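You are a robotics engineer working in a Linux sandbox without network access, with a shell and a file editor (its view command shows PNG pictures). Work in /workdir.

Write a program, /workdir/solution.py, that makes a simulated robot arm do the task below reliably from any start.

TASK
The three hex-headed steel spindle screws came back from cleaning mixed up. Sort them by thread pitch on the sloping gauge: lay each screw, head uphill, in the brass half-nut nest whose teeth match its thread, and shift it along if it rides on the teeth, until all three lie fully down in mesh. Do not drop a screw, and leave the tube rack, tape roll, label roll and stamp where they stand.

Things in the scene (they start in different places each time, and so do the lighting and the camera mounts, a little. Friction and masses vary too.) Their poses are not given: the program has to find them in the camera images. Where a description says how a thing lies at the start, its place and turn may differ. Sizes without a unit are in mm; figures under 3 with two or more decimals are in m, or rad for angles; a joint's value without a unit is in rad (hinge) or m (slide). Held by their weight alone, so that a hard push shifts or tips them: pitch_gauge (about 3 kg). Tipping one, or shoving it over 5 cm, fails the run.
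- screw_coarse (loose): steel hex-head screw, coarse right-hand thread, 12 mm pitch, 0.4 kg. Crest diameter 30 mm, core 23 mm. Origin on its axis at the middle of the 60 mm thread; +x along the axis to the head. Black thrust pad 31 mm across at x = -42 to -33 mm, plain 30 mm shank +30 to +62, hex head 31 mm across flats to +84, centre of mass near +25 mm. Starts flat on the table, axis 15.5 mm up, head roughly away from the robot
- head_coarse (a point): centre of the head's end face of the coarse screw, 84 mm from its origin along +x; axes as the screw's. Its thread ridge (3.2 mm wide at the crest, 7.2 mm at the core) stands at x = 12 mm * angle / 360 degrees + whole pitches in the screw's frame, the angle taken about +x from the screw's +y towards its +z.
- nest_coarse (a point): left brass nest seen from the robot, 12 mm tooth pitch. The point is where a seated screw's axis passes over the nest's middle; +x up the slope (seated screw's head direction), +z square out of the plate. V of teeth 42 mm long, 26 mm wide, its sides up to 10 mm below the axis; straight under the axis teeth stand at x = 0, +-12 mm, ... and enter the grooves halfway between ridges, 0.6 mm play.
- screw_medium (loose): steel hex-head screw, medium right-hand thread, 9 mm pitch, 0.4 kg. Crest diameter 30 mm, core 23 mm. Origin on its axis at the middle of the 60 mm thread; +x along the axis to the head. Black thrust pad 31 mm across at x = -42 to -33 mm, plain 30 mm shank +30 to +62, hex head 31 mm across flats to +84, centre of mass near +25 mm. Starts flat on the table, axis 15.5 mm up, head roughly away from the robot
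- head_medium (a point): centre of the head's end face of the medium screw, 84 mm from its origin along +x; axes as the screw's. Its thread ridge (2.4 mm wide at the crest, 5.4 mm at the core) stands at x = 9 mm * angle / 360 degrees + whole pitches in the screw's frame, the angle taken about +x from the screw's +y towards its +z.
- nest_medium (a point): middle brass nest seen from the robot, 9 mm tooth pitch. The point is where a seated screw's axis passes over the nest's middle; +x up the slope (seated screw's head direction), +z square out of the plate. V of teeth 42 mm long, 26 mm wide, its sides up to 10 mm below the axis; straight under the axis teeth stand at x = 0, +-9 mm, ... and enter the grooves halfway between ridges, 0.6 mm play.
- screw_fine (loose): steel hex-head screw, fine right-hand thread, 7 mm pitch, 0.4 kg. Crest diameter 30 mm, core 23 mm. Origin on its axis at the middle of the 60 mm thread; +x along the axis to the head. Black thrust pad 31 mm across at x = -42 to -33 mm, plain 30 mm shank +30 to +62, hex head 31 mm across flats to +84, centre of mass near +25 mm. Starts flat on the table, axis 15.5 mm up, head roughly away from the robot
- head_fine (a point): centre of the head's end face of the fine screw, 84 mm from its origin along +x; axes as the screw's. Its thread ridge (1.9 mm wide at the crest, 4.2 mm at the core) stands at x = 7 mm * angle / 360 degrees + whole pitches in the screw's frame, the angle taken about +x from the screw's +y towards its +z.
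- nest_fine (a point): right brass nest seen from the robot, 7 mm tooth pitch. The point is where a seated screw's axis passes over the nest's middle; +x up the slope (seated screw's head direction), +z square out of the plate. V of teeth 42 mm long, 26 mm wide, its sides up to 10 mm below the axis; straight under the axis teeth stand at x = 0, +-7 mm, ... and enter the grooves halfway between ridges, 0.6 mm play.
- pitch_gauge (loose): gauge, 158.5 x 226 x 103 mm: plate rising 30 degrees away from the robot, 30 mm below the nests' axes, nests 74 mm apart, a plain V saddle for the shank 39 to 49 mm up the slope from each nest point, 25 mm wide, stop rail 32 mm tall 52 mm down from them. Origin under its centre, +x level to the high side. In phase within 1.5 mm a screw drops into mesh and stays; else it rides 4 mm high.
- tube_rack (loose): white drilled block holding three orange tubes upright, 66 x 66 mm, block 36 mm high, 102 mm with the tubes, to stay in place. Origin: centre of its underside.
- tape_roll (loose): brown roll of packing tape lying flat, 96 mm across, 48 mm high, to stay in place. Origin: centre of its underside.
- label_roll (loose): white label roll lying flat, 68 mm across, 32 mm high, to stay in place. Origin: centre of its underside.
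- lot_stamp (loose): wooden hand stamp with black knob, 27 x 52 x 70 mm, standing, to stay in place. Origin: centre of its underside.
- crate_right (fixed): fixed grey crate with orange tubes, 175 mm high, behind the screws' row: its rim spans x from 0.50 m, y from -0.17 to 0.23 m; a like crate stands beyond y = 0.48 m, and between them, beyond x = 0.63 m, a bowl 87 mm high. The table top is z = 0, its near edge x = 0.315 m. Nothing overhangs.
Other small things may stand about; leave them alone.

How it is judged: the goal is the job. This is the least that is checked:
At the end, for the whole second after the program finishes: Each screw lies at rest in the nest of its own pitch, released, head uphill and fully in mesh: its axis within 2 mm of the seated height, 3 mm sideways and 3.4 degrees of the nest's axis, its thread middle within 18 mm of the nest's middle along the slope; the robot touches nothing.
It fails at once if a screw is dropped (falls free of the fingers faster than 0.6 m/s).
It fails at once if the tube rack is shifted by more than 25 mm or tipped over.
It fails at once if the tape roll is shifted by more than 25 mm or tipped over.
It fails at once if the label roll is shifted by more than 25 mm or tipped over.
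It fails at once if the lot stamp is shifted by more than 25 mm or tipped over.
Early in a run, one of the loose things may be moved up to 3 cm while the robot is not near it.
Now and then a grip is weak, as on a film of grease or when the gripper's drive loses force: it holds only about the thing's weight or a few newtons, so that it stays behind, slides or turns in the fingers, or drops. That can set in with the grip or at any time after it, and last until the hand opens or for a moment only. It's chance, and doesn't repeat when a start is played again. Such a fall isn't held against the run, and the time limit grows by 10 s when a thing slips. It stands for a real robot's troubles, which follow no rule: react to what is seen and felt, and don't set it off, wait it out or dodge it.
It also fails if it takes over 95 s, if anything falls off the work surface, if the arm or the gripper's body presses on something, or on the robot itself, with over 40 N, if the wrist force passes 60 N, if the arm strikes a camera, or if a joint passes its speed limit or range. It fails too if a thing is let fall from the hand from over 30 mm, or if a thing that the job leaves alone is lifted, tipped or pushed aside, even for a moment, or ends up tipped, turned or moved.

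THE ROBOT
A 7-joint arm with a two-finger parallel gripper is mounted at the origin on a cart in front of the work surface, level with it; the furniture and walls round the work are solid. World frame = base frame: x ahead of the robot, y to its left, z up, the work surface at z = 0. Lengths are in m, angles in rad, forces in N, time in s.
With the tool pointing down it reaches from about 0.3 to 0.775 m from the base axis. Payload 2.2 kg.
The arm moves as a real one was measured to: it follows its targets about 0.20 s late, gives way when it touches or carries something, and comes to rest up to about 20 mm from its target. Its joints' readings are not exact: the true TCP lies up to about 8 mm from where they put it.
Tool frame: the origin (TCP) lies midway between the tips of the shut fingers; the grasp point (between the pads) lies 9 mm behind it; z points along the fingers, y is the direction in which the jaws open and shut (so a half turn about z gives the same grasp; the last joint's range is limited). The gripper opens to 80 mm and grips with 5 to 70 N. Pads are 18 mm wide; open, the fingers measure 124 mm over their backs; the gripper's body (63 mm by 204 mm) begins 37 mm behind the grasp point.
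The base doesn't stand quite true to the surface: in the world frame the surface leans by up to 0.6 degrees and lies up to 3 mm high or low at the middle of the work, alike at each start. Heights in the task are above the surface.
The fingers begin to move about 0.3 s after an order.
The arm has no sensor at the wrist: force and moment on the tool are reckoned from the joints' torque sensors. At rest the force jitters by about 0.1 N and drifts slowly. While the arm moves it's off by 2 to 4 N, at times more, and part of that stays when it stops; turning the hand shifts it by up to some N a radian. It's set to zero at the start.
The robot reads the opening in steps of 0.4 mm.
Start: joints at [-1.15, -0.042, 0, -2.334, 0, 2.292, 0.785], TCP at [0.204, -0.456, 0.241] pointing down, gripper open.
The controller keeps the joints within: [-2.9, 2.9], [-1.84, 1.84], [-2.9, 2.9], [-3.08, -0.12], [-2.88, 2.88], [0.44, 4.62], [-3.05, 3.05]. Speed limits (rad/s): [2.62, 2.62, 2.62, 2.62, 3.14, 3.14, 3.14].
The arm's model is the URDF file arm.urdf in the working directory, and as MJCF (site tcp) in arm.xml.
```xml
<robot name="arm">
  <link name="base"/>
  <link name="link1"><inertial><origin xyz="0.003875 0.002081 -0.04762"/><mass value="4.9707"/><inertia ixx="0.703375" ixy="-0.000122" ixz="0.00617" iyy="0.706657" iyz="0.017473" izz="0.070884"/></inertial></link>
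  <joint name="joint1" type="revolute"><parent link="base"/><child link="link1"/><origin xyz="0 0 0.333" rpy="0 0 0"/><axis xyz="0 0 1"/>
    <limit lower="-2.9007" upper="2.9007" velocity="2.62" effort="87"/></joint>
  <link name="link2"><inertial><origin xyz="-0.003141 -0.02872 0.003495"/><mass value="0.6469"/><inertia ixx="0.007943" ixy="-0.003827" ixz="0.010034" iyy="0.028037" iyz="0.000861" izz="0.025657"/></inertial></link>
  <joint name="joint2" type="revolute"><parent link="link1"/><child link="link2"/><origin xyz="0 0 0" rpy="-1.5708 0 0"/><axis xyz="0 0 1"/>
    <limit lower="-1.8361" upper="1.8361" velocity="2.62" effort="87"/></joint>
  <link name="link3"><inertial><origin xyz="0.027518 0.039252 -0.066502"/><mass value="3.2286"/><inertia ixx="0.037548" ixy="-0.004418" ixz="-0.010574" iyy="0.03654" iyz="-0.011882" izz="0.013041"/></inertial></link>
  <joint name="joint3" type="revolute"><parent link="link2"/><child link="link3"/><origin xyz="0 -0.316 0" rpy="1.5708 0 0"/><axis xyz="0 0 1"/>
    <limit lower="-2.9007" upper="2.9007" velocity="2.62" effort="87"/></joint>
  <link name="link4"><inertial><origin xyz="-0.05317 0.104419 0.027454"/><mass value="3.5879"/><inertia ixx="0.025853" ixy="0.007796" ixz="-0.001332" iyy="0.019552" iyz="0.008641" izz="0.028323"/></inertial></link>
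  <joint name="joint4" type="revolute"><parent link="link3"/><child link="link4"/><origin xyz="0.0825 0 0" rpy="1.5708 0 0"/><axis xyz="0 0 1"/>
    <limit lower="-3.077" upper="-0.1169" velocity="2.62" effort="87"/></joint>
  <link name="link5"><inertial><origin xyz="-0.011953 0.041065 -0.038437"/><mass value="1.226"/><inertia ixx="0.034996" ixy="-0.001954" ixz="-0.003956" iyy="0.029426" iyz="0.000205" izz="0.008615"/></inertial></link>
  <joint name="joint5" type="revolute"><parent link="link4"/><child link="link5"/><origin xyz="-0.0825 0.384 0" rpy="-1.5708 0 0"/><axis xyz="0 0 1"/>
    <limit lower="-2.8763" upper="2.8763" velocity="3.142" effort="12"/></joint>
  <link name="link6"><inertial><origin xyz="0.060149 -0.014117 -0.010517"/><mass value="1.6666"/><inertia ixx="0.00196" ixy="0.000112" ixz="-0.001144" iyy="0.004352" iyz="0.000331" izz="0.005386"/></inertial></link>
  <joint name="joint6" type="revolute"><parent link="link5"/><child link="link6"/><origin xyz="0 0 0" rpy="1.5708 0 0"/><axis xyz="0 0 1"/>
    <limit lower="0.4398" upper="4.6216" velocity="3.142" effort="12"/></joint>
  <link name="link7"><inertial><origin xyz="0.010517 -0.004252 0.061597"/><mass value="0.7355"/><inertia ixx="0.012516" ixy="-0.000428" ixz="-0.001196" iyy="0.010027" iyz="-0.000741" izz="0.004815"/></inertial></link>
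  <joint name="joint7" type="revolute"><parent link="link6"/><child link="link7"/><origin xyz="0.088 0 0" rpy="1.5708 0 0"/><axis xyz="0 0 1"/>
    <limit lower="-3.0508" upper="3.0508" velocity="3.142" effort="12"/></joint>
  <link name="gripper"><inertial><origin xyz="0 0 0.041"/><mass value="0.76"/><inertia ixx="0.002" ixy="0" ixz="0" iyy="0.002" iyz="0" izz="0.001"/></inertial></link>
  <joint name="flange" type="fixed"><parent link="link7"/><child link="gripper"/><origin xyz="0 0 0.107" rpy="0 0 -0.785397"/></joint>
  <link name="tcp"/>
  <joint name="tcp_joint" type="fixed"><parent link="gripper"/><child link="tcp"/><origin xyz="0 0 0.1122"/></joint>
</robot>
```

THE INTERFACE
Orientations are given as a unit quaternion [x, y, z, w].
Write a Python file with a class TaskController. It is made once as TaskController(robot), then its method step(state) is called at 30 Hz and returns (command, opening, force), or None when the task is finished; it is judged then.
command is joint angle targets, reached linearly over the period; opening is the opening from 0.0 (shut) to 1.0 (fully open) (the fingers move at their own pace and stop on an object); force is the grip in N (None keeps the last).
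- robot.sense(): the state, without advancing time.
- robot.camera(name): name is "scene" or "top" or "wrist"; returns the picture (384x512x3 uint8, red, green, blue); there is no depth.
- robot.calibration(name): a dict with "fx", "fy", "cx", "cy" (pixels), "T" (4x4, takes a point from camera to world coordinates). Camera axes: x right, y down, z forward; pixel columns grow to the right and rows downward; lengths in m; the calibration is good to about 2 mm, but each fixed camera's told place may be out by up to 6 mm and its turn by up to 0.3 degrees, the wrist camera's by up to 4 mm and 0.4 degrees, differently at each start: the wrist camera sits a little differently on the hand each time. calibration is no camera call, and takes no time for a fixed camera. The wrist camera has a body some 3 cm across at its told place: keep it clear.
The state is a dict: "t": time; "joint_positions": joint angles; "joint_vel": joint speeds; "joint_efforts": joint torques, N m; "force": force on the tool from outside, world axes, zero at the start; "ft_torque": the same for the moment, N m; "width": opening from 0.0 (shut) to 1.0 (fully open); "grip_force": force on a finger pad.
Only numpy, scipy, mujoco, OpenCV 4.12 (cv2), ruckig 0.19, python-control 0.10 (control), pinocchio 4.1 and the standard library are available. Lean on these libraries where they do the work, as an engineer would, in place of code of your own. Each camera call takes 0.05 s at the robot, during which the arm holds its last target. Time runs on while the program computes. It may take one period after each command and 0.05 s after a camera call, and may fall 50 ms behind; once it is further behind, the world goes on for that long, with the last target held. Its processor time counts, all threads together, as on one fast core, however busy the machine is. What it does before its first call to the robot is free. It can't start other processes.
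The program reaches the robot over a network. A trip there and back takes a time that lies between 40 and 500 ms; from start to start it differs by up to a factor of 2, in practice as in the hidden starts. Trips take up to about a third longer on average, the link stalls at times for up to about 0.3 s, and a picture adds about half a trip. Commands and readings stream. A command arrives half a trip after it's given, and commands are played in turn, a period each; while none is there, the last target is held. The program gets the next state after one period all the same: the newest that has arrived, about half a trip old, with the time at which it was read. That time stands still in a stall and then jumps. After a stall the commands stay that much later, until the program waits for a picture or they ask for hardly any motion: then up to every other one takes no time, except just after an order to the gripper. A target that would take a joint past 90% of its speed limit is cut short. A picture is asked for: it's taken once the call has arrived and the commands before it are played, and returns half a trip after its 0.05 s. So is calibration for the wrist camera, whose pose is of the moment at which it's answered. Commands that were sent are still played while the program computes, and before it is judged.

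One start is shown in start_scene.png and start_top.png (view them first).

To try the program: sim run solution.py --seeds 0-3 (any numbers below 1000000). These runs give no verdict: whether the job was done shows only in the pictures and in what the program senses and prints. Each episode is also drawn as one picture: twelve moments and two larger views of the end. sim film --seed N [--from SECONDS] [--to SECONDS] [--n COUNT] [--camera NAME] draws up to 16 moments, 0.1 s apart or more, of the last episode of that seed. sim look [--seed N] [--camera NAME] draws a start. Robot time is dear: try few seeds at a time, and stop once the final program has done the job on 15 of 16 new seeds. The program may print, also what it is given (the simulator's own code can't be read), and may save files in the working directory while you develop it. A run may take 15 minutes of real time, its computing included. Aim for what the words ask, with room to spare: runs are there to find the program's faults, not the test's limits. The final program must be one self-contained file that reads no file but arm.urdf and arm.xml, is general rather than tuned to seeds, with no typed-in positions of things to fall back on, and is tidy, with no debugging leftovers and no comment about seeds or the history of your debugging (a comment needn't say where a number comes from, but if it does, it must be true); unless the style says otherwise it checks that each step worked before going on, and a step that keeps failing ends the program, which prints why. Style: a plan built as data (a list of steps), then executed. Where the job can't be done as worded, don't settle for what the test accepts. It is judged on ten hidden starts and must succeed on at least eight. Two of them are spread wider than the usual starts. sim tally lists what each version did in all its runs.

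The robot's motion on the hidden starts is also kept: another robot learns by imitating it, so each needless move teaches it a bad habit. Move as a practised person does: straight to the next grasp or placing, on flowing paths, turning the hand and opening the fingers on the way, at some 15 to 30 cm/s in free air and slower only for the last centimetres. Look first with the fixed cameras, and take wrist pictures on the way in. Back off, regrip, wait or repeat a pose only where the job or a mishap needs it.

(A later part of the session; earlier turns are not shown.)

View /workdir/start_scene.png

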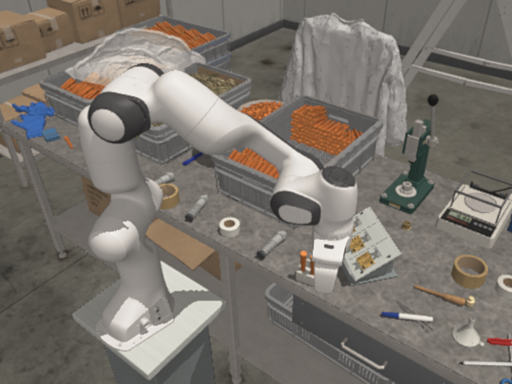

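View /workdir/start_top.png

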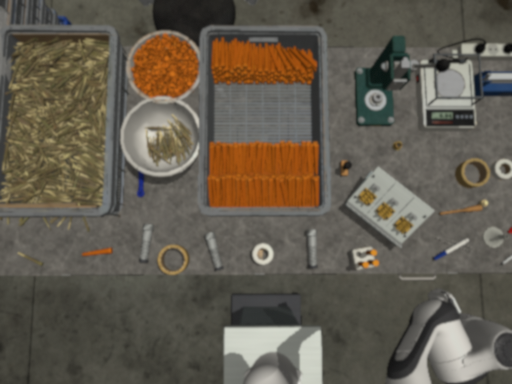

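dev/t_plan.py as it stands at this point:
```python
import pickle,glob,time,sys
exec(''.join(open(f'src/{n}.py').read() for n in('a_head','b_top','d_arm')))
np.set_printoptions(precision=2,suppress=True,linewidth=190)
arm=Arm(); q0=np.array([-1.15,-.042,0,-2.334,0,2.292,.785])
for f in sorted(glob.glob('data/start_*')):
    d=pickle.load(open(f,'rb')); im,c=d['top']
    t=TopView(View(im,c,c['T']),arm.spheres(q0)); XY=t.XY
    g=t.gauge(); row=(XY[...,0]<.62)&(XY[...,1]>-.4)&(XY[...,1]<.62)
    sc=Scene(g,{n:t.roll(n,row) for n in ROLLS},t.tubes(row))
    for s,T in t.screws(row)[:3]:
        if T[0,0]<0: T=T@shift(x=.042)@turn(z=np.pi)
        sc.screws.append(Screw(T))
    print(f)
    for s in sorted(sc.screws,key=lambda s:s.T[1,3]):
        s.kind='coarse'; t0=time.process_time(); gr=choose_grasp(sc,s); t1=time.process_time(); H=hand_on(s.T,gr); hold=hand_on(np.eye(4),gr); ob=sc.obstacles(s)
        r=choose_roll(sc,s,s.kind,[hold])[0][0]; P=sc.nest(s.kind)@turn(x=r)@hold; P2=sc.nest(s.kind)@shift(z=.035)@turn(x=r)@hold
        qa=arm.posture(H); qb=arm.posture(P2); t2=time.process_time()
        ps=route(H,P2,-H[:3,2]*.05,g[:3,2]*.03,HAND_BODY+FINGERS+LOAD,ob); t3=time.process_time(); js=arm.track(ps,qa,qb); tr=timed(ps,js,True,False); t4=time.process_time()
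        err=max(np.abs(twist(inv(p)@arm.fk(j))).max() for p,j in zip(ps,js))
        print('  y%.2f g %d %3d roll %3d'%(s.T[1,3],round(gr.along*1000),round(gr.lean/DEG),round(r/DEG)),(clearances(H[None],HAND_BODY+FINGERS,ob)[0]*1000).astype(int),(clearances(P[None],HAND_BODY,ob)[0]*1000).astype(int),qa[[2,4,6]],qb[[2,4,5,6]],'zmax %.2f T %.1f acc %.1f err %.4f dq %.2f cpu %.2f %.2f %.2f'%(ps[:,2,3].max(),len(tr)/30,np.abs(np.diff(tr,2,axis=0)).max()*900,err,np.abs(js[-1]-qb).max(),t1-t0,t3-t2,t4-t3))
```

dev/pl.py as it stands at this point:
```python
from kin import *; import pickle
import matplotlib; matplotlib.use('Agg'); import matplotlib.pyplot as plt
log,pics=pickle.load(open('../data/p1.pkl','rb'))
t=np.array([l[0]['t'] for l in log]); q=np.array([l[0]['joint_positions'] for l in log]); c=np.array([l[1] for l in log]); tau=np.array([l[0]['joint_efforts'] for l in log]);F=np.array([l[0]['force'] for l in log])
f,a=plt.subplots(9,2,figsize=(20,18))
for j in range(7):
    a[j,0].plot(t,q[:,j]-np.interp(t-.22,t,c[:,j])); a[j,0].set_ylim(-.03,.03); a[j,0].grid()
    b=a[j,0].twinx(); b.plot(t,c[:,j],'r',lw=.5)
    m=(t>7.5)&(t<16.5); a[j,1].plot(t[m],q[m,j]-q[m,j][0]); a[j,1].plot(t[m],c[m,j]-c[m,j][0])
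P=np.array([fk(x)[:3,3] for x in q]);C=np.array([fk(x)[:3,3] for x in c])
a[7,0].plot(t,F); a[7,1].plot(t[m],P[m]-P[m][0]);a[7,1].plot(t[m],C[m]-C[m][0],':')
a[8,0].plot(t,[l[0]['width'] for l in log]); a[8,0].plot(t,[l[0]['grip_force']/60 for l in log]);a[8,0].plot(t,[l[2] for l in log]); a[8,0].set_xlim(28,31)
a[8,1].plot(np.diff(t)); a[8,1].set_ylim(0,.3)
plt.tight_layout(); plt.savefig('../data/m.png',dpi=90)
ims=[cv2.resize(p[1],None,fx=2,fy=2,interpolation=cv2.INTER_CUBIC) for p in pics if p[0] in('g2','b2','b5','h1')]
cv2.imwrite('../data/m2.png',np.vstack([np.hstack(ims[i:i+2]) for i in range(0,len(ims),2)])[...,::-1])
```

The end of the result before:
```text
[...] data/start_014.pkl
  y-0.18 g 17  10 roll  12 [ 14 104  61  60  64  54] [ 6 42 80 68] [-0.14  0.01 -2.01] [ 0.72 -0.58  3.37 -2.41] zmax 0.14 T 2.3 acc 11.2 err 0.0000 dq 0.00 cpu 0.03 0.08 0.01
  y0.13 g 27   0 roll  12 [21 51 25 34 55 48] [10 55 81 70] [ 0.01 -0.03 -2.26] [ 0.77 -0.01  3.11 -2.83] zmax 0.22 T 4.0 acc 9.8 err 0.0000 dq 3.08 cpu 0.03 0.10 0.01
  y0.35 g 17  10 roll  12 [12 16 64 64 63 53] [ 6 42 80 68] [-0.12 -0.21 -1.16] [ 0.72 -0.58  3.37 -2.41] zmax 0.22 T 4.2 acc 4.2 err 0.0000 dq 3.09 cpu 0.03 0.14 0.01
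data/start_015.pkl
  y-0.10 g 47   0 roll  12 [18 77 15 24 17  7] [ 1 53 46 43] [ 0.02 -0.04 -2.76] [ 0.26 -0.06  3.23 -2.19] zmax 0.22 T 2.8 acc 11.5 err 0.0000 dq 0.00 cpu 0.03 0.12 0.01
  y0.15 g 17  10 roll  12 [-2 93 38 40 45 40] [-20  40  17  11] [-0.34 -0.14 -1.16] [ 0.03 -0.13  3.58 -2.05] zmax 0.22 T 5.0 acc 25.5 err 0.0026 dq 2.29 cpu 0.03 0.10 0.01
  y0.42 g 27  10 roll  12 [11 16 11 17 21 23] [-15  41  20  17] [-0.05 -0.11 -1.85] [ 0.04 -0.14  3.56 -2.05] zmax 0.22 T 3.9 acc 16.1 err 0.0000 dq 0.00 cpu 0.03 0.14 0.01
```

```bash
cd /workdir; cat > dev/layouts.py <<'E'
import pickle,glob,time,sys
exec(''.join(open(f'src/{n}.py').read() for n in('a_head','b_top','d_arm')))
import matplotlib; matplotlib.use('Agg'); import matplotlib.pyplot as plt
np.set_printoptions(precision=3,suppress=True,linewidth=190)
arm=Arm(); q0=np.array([-1.15,-.042,0,-2.334,0,2.292,.785]); out=[]
fig,ax=plt.subplots(8,2,figsize=(20,24)); 
for f,a in zip(sorted(glob.glob('data/start_*')),ax.ravel()):
    d=pickle.load(open(f,'rb')); im,c=d['top']
    t=TopView(View(im,c,c['T']),arm.spheres(q0)); XY=t.XY
    g=t.gauge(); row=(XY[...,0]<.62)&(XY[...,1]>-.5)&(XY[...,1]<.62)
    row&=box_distance(apply(inv(g),np.dstack([XY,XY[...,0]*0+.06])),(-.07,-.125,-1),(.13,.125,1))>0
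    sc=Scene(g,{n:t.roll(n,row) for n in ROLLS},t.tubes(row))
    for p,r in((sc.rolls['tape'],.055),(sc.rolls['label'],.04),(sc.rack()[0],.05)): row&=np.linalg.norm(XY-p,axis=-1)>r
    L=t.screws(row)
    for s,T in L[:3]:
        if T[0,0]<0: T=T@shift(x=.042)@turn(z=np.pi)
        sc.screws.append(Screw(T))
    sc.screws.sort(key=lambda s:s.T[1,3]); out.append(sc)
    print(f[-7:-4],[round(float(s),2) for s,_ in L],[(*(s.T[:2,3]*1000).round().astype(int).tolist(),round(heading(s.T)/DEG)) for s in sc.screws],sc.rolls['tape'],sc.nest('coarse')[:2,3],round(heading(g)/DEG))
    for x,y,z,r in sc.obstacles(None): a.add_patch(plt.Circle((y,x),r,color=plt.cm.jet(z/.11)))
    for lo,hi in CRATES: a.add_patch(plt.Rectangle((lo[1],lo[0]),hi[1]-lo[1],.5,color='grey'))
    for s in sc.screws:
        p=apply(hand_on(s.T,Grasp(.027,0)),np.array([[-31.5,-102,0],[31.5,-102,0],[31.5,102,0],[-31.5,102,0],[-31.5,-102,0]])*MM); a.plot(p[:,1],p[:,0],'k',lw=.7)
    a.set_xlim(.6,-.5); a.set_ylim(.3,.66); a.set_aspect(1); a.set_title(f[-7:-4])
pickle.dump([(s.gauge,s.rolls,s.tubes,[x.T for x in s.screws]) for s in out],open('data/layouts.pkl','wb'))
plt.tight_layout(); plt.savefig('data/m.png',dpi=80)
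E
python3 dev/layouts.py; sim film --seed 0 --from 20 --to 39 --n 4 --camera scene
```

View /workdir/data/m.png

View /workdir/pics/film_2_0.png

```text
000 [0.9, 0.9, 0.89, 0.45, 0.42] [(460, -183, -40), (402, 132, 4), (412, 460, 2)] [0.373 0.322] [ 0.572 -0.291] -40
001 [0.76, 0.72, 0.72, 0.48, 0.47] [(391, -175, -4), (391, 202, 24), (539, 271, 0)] [0.367 0.337] [ 0.516 -0.297] -13
002 [0.94, 0.92, 0.91, 0.52, 0.47] [(429, -168, -26), (393, 175, -16), (454, 256, 16)] [0.376 0.328] [ 0.553 -0.288] -37
003 [0.88, 0.85, 0.85, 0.41, 0.34] [(406, -155, -40), (406, 198, 30), (393, 455, 42)] [0.376 0.31 ] [ 0.521 -0.295] -23
004 [0.83, 0.76, 0.69, 0.48, 0.46] [(399, -162, -27), (383, 189, -17), (384, 445, 0)] [0.373 0.322] [ 0.575 -0.274] -38
005 [0.87, 0.84, 0.78, 0.5, 0.5] [(402, -112, 10), (400, 137, -12), (505, 280, 0)] [0.412 0.238] [ 0.565 -0.258] -32
006 [0.92, 0.86, 0.84, 0.49, 0.47] [(390, -138, 28), (387, 182, 9), (513, 379, 0)] [0.367 0.31 ] [ 0.552 -0.287] -29
007 [0.8, 0.75, 0.71, 0.46, 0.42] [(406, -51, 7), (397, 215, -8), (528, 333, 14)] [0.373 0.31 ] [ 0.564 -0.254] -34
008 [0.95, 0.93, 0.91, 0.52, 0.51] [(386, -140, -30), (400, 112, 0), (483, 422, 9)] [0.367 0.313] [ 0.522 -0.251] -18
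009 [0.93, 0.89, 0.84, 0.5, 0.49] [(396, -28, 11), (399, 193, -6), (436, 447, 37)] [0.379 0.331] [ 0.557 -0.285] -18
010 [0.82, 0.82, 0.73, 0.49, 0.37] [(379, -126, 5), (452, 246, 35), (485, 387, 30)] [0.37  0.331] [ 0.58 -0.29] -36
011 [1.02, 0.97, 0.94, 0.47, 0.46] [(392, -147, -28), (369, 229, 10), (420, 452, -11)] [0.364 0.319] [ 0.537 -0.279] -39
012 [0.93, 0.92, 0.91, 0.48, 0.36] [(378, -83, -16), (487, 267, 5), (537, 349, -15)] [0.376 0.331] [ 0.543 -0.248] -35
013 [0.94, 0.91, 0.85, 0.42, 0.35] [(379, -145, -5), (401, 174, 35), (510, 377, -14)] [0.379 0.322] [ 0.575 -0.256] -33
014 [0.95, 0.87, 0.81, 0.56, 0.54] [(386, -178, -43), (397, 132, 14), (487, 348, -21)] [0.367 0.322] [ 0.545 -0.278] -15
015 [0.9, 0.87, 0.83, 0.4, 0.33] [(388, -102, 13), (407, 146, -38), (458, 420, 19)] [0.367 0.331] [ 0.571 -0.258] -39
picture: /workdir/pics/part_0_0.png
```

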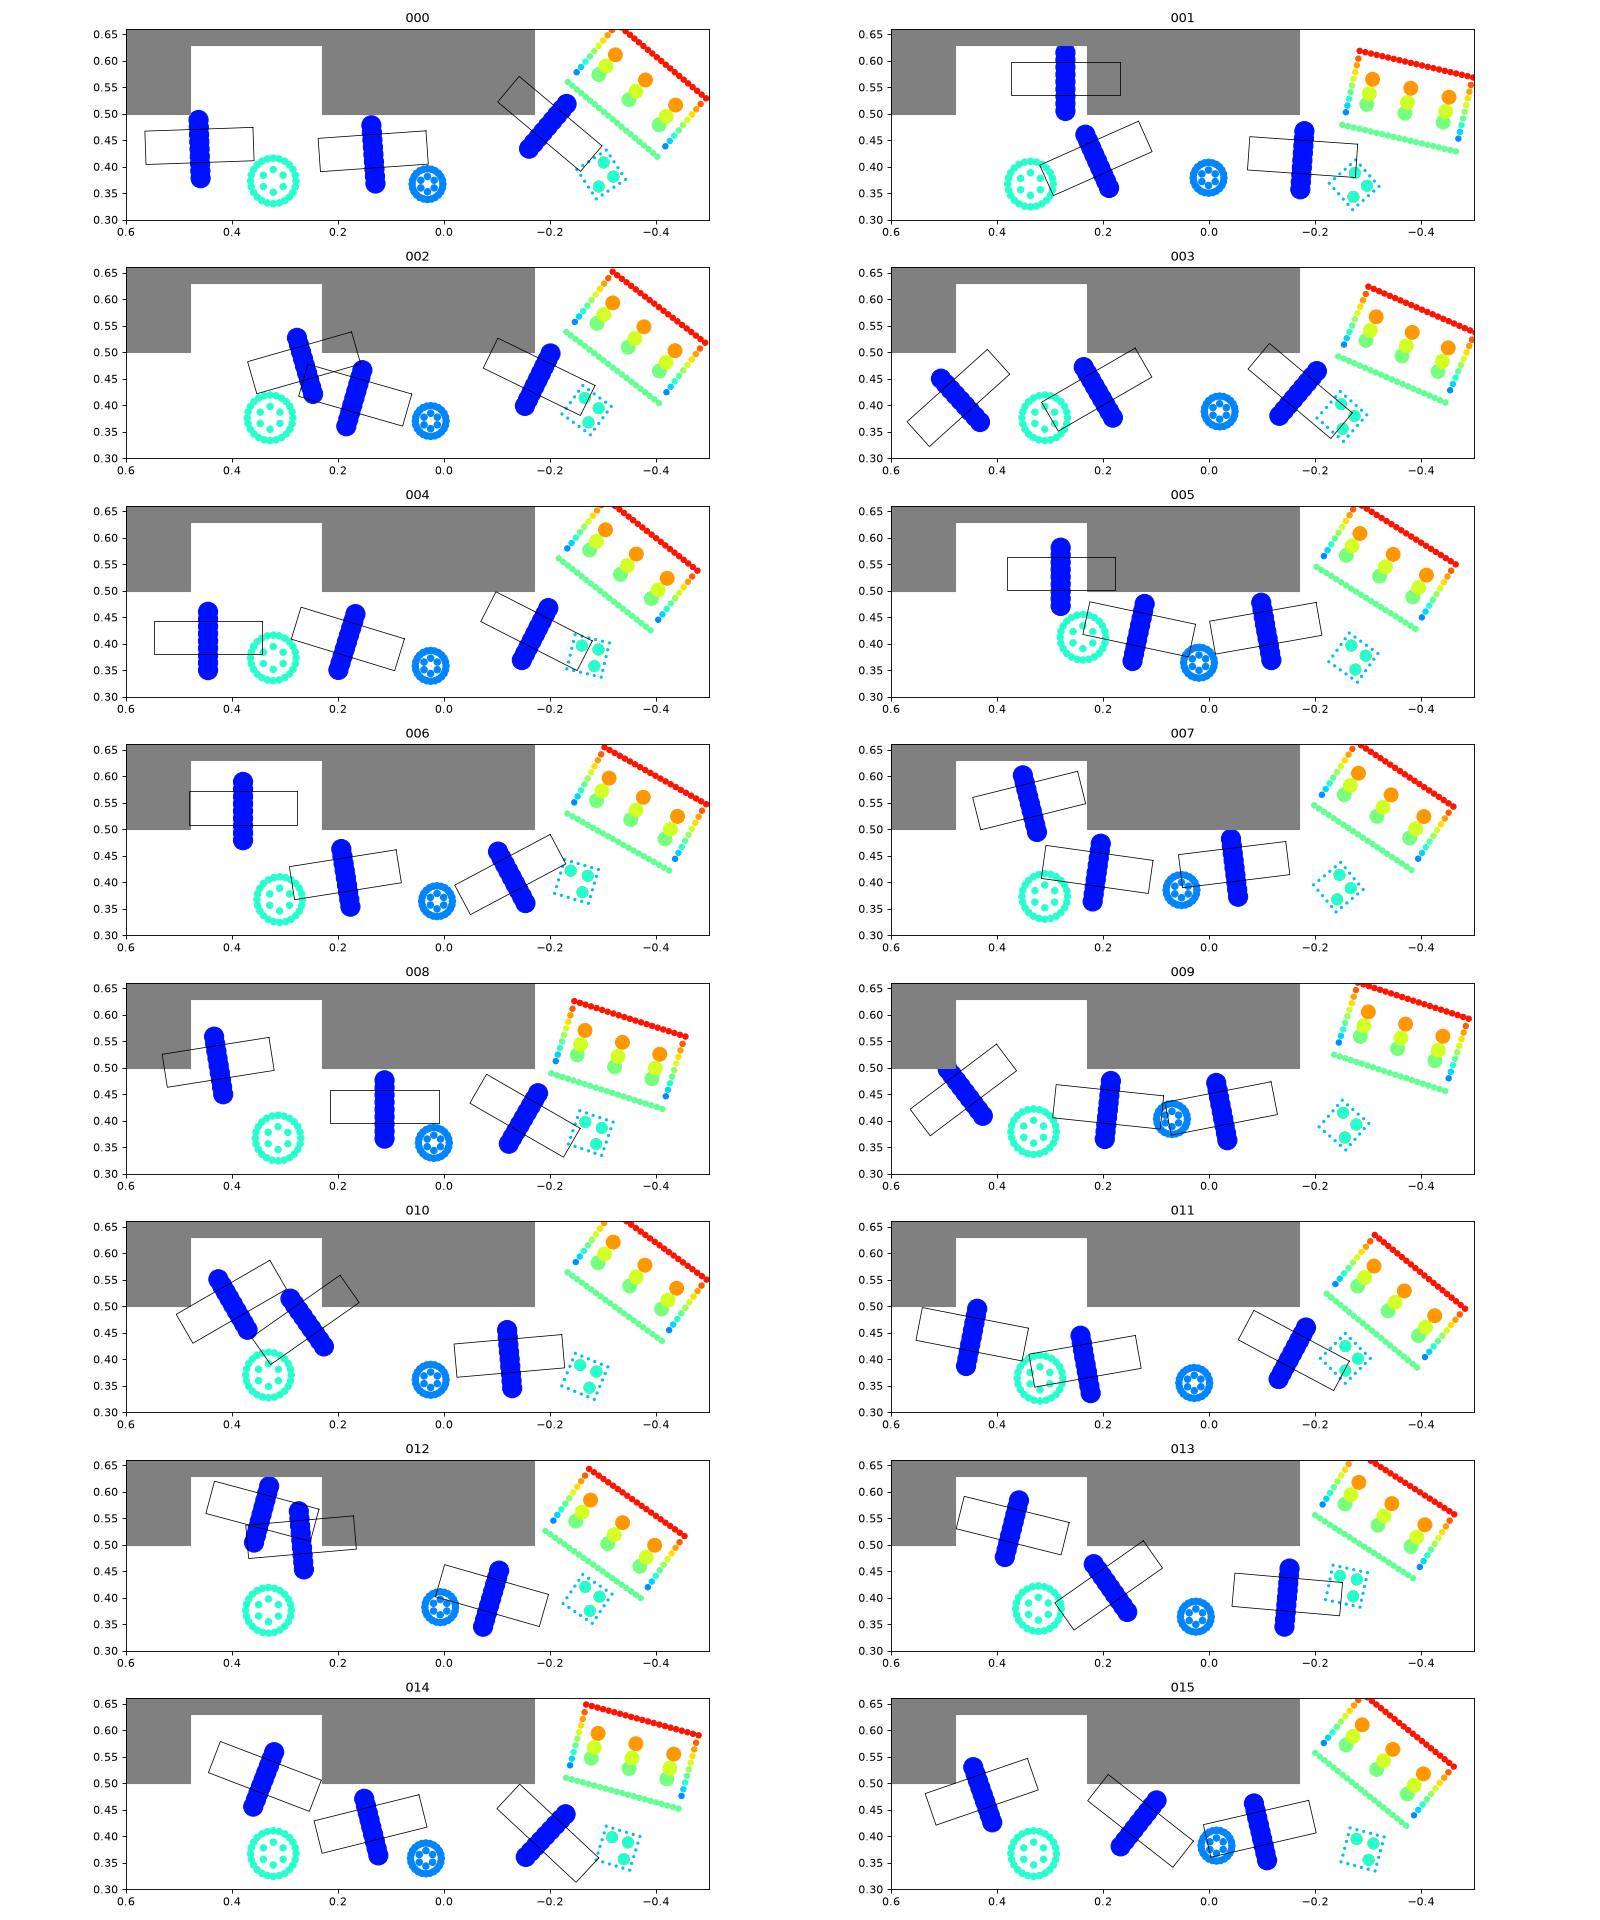

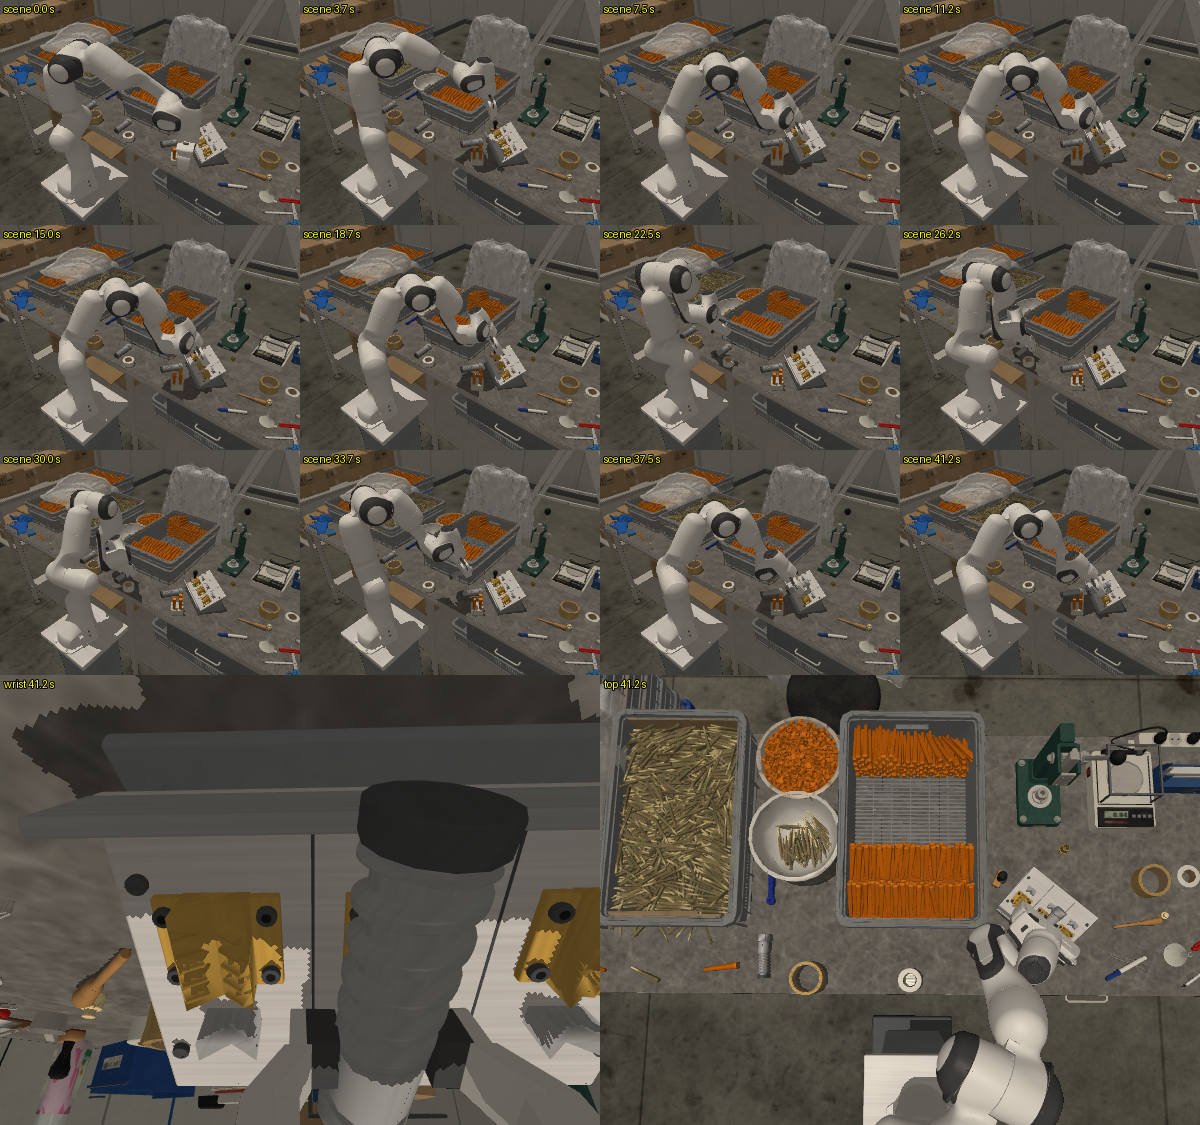

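```bash
cd /workdir; cat > src/e_drive.py <<'E'

# ---------------------------------------------------------------- driving the robot

class Driver:
    """Streams joint targets and takes pictures. Its generators yield once for each control period."""

    def __init__(self, robot):
        self.arm = Arm()
        self.robot = robot
        self.state = robot.sense()
        self.q = np.array(self.state["joint_positions"])      # where the arm should be now
        self.slip = np.array([0, 1, 0, -1, 0, 0, 0.0])        # which way each joint's friction acts, -1 to 1
        self.trim = np.zeros(7)
        self.force = np.zeros(3)                              # the tool's force on the world: now, and wanted
        self.wanted_force = np.zeros(3)
        self.opening, self.grip = 80 * MM, 20.0
        self.target = self.q

    def command(self):
        return self.target, self.opening / (80 * MM), self.grip

    def tool(self):
        return self.arm.fk(self.q)

    def width(self):
        return self.state["width"] * 80 * MM

    def follow(self, joints, watch=None):
        """Run through joint angles, one per period; stop smoothly, and return True, once watch(periods left)."""
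        padded = np.r_[joints[:1], joints, joints[-1:]]
        for i, q in enumerate(joints):
            before, after = padded[i], padded[i + 2]
            if watch and watch(len(joints) - i):
                rest = gaussian_filter1d(np.r_[joints[i:], joints[-1:]], 0.1, 0)
                ticks = np.cumsum(1 - smoothstep(np.arange(1, 11) / 10)) - 1
                yield from self.follow(np.array([[np.interp(t, np.arange(len(rest)), c) for c in rest.T]
                                                 for t in np.maximum(ticks, 0)]), None)
                return True
            self.advance(q, (after - before) / (2 * DT), (after - 2 * q + before) / DT ** 2, after - q)
            yield
        return False

    def advance(self, q, speed, acceleration, ahead):
        self.q = q
        self.slip = np.clip(self.slip + np.clip(ahead / 0.0004, -0.6, 0.6), -1, 1)
        self.force += 0.3 * (self.wanted_force - self.force)
        self.target = self.arm.target(q, speed, acceleration, self.slip, self.force, self.trim)

    def hold(self, seconds, until=None):
        for _ in range(round(seconds / DT)):
            if until and until():
                return True
            self.advance(self.q, *np.zeros((3, 7)))
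            yield
        return False

E
cat > dev/probe3_tail.py <<'E'
import pickle
class TaskController:
    def __init__(s,robot):
        s.d=Driver(robot); s.g=s.run(); s.log=[]
    def step(s,st):
        s.d.state=st
        try: next(s.g)
        except StopIteration:
            pickle.dump(s.log,open('data/p3.pkl','wb')); return None
        s.log.append((st,s.d.target.copy(),s.d.q.copy()))
        return s.d.command()
    def goj(s,q1,dur):
        u=np.linspace(0,1,int(dur*30))[:,None]; yield from s.d.follow(s.d.q+(q1-s.d.q)*(10*u**3-15*u**4+6*u**5))
    def run(s):
        d=s.d; A=d.arm; d.opening=0
        P=lambda x,z,l:pose((x,.135,z))@turn(y=-l*DEG)@HAND_DOWN
        yield from s.goj(A.posture(P(.40,.22,10)),3)
        for z,l,x0,x1 in((.165,50,.475,.52),(.125,50,.475,.54),(.085,50,.475,.545),(.012,30,.45,.53),(.012,15,.44,.52),(.012,0,.425,.48)):
            if z<.05 and l==30: yield from s.goj(A.posture(P(.44,.08,30)),1.2)
            T=P(x0,z,l); yield from s.goj(A.posture(T),1.5); yield from d.hold(.3)
            print('err',(twist(inv(d.tool())@A.fk(d.state['joint_positions']))*1000).round(1))
            n=int((x1-x0)/.025*30); js=[d.q]
            for x in np.linspace(x0,x1,n)[1:]: js.append(A.ik(P(x,z,l),js[-1],js[-1],np.ones(7),3))
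            xs=[]
            def watch(k):
                xs.append(A.fk(d.state['joint_positions'])[:3,3]); return d.tool()[0,3]-xs[-1][0]>.013
            r=yield from d.follow(np.array(js),watch); yield from d.hold(.2)
            print(z,l,r,A.fk(d.state['joint_positions'])[:3,3].round(4),d.state['force'].round(1),d.state['ft_torque'].round(2))
            yield from s.goj(js[0],.7)
E
cat src/a_head.py src/d_arm.py src/e_drive.py dev/probe3_tail.py > dev/probe3.py; sim run dev/probe3.py --seeds 12
```

```text
seed 12: ran (37.08 s)
  peaks (forces smoothed over 0.04 s; joint_speed as a share of its limit): {'wrist_N': 15.61, 'joint_speed': 0.8}
  printed:
    err [-0.1 -0.1  0.7  0.4  0.5 -1.1]
    0.165 50 True [0.4973 0.135  0.1649] [-12.   -1.1   5.4] [-0.37  2.08 -0.35]
    err [-0.4  0.2  0.4 -0.1 -0.2  0.3]
    0.125 50 True [0.5162 0.135  0.125 ] [-12.4   1.2   6.2] [-0.7   2.07 -0.98]
    err [-0.4  0.2  0.5 -0.1 -0.1  0.3]
    0.085 50 True [0.5161 0.1351 0.0851] [-11.7   0.3   6.3] [-0.53  1.99 -0.64]
    err [-0.4 -0.7  0.4  1.3 -0.2 -2.1]
    0.012 30 False [0.5179 0.1355 0.0115] [-11.7   1.9   8.6] [-0.52  1.81 -0.55]
    err [-0.9  0.4  0.6  0.  -0.7 -0. ]
    0.012 15 True [0.4964 0.1362 0.0078] [-11.5   0.9   0.5] [-0.33  1.12 -0.16]
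    err [-0.8  0.3  0.4 -0.  -0.2 -0.4]
    0.012 0 True [0.4592 0.1356 0.0114] [-13.5  -0.7   3.6] [-0.29  0.67 -0.06]
seed 12 drawn, picture: /workdir/pics/film_21_12.png
1 run
```

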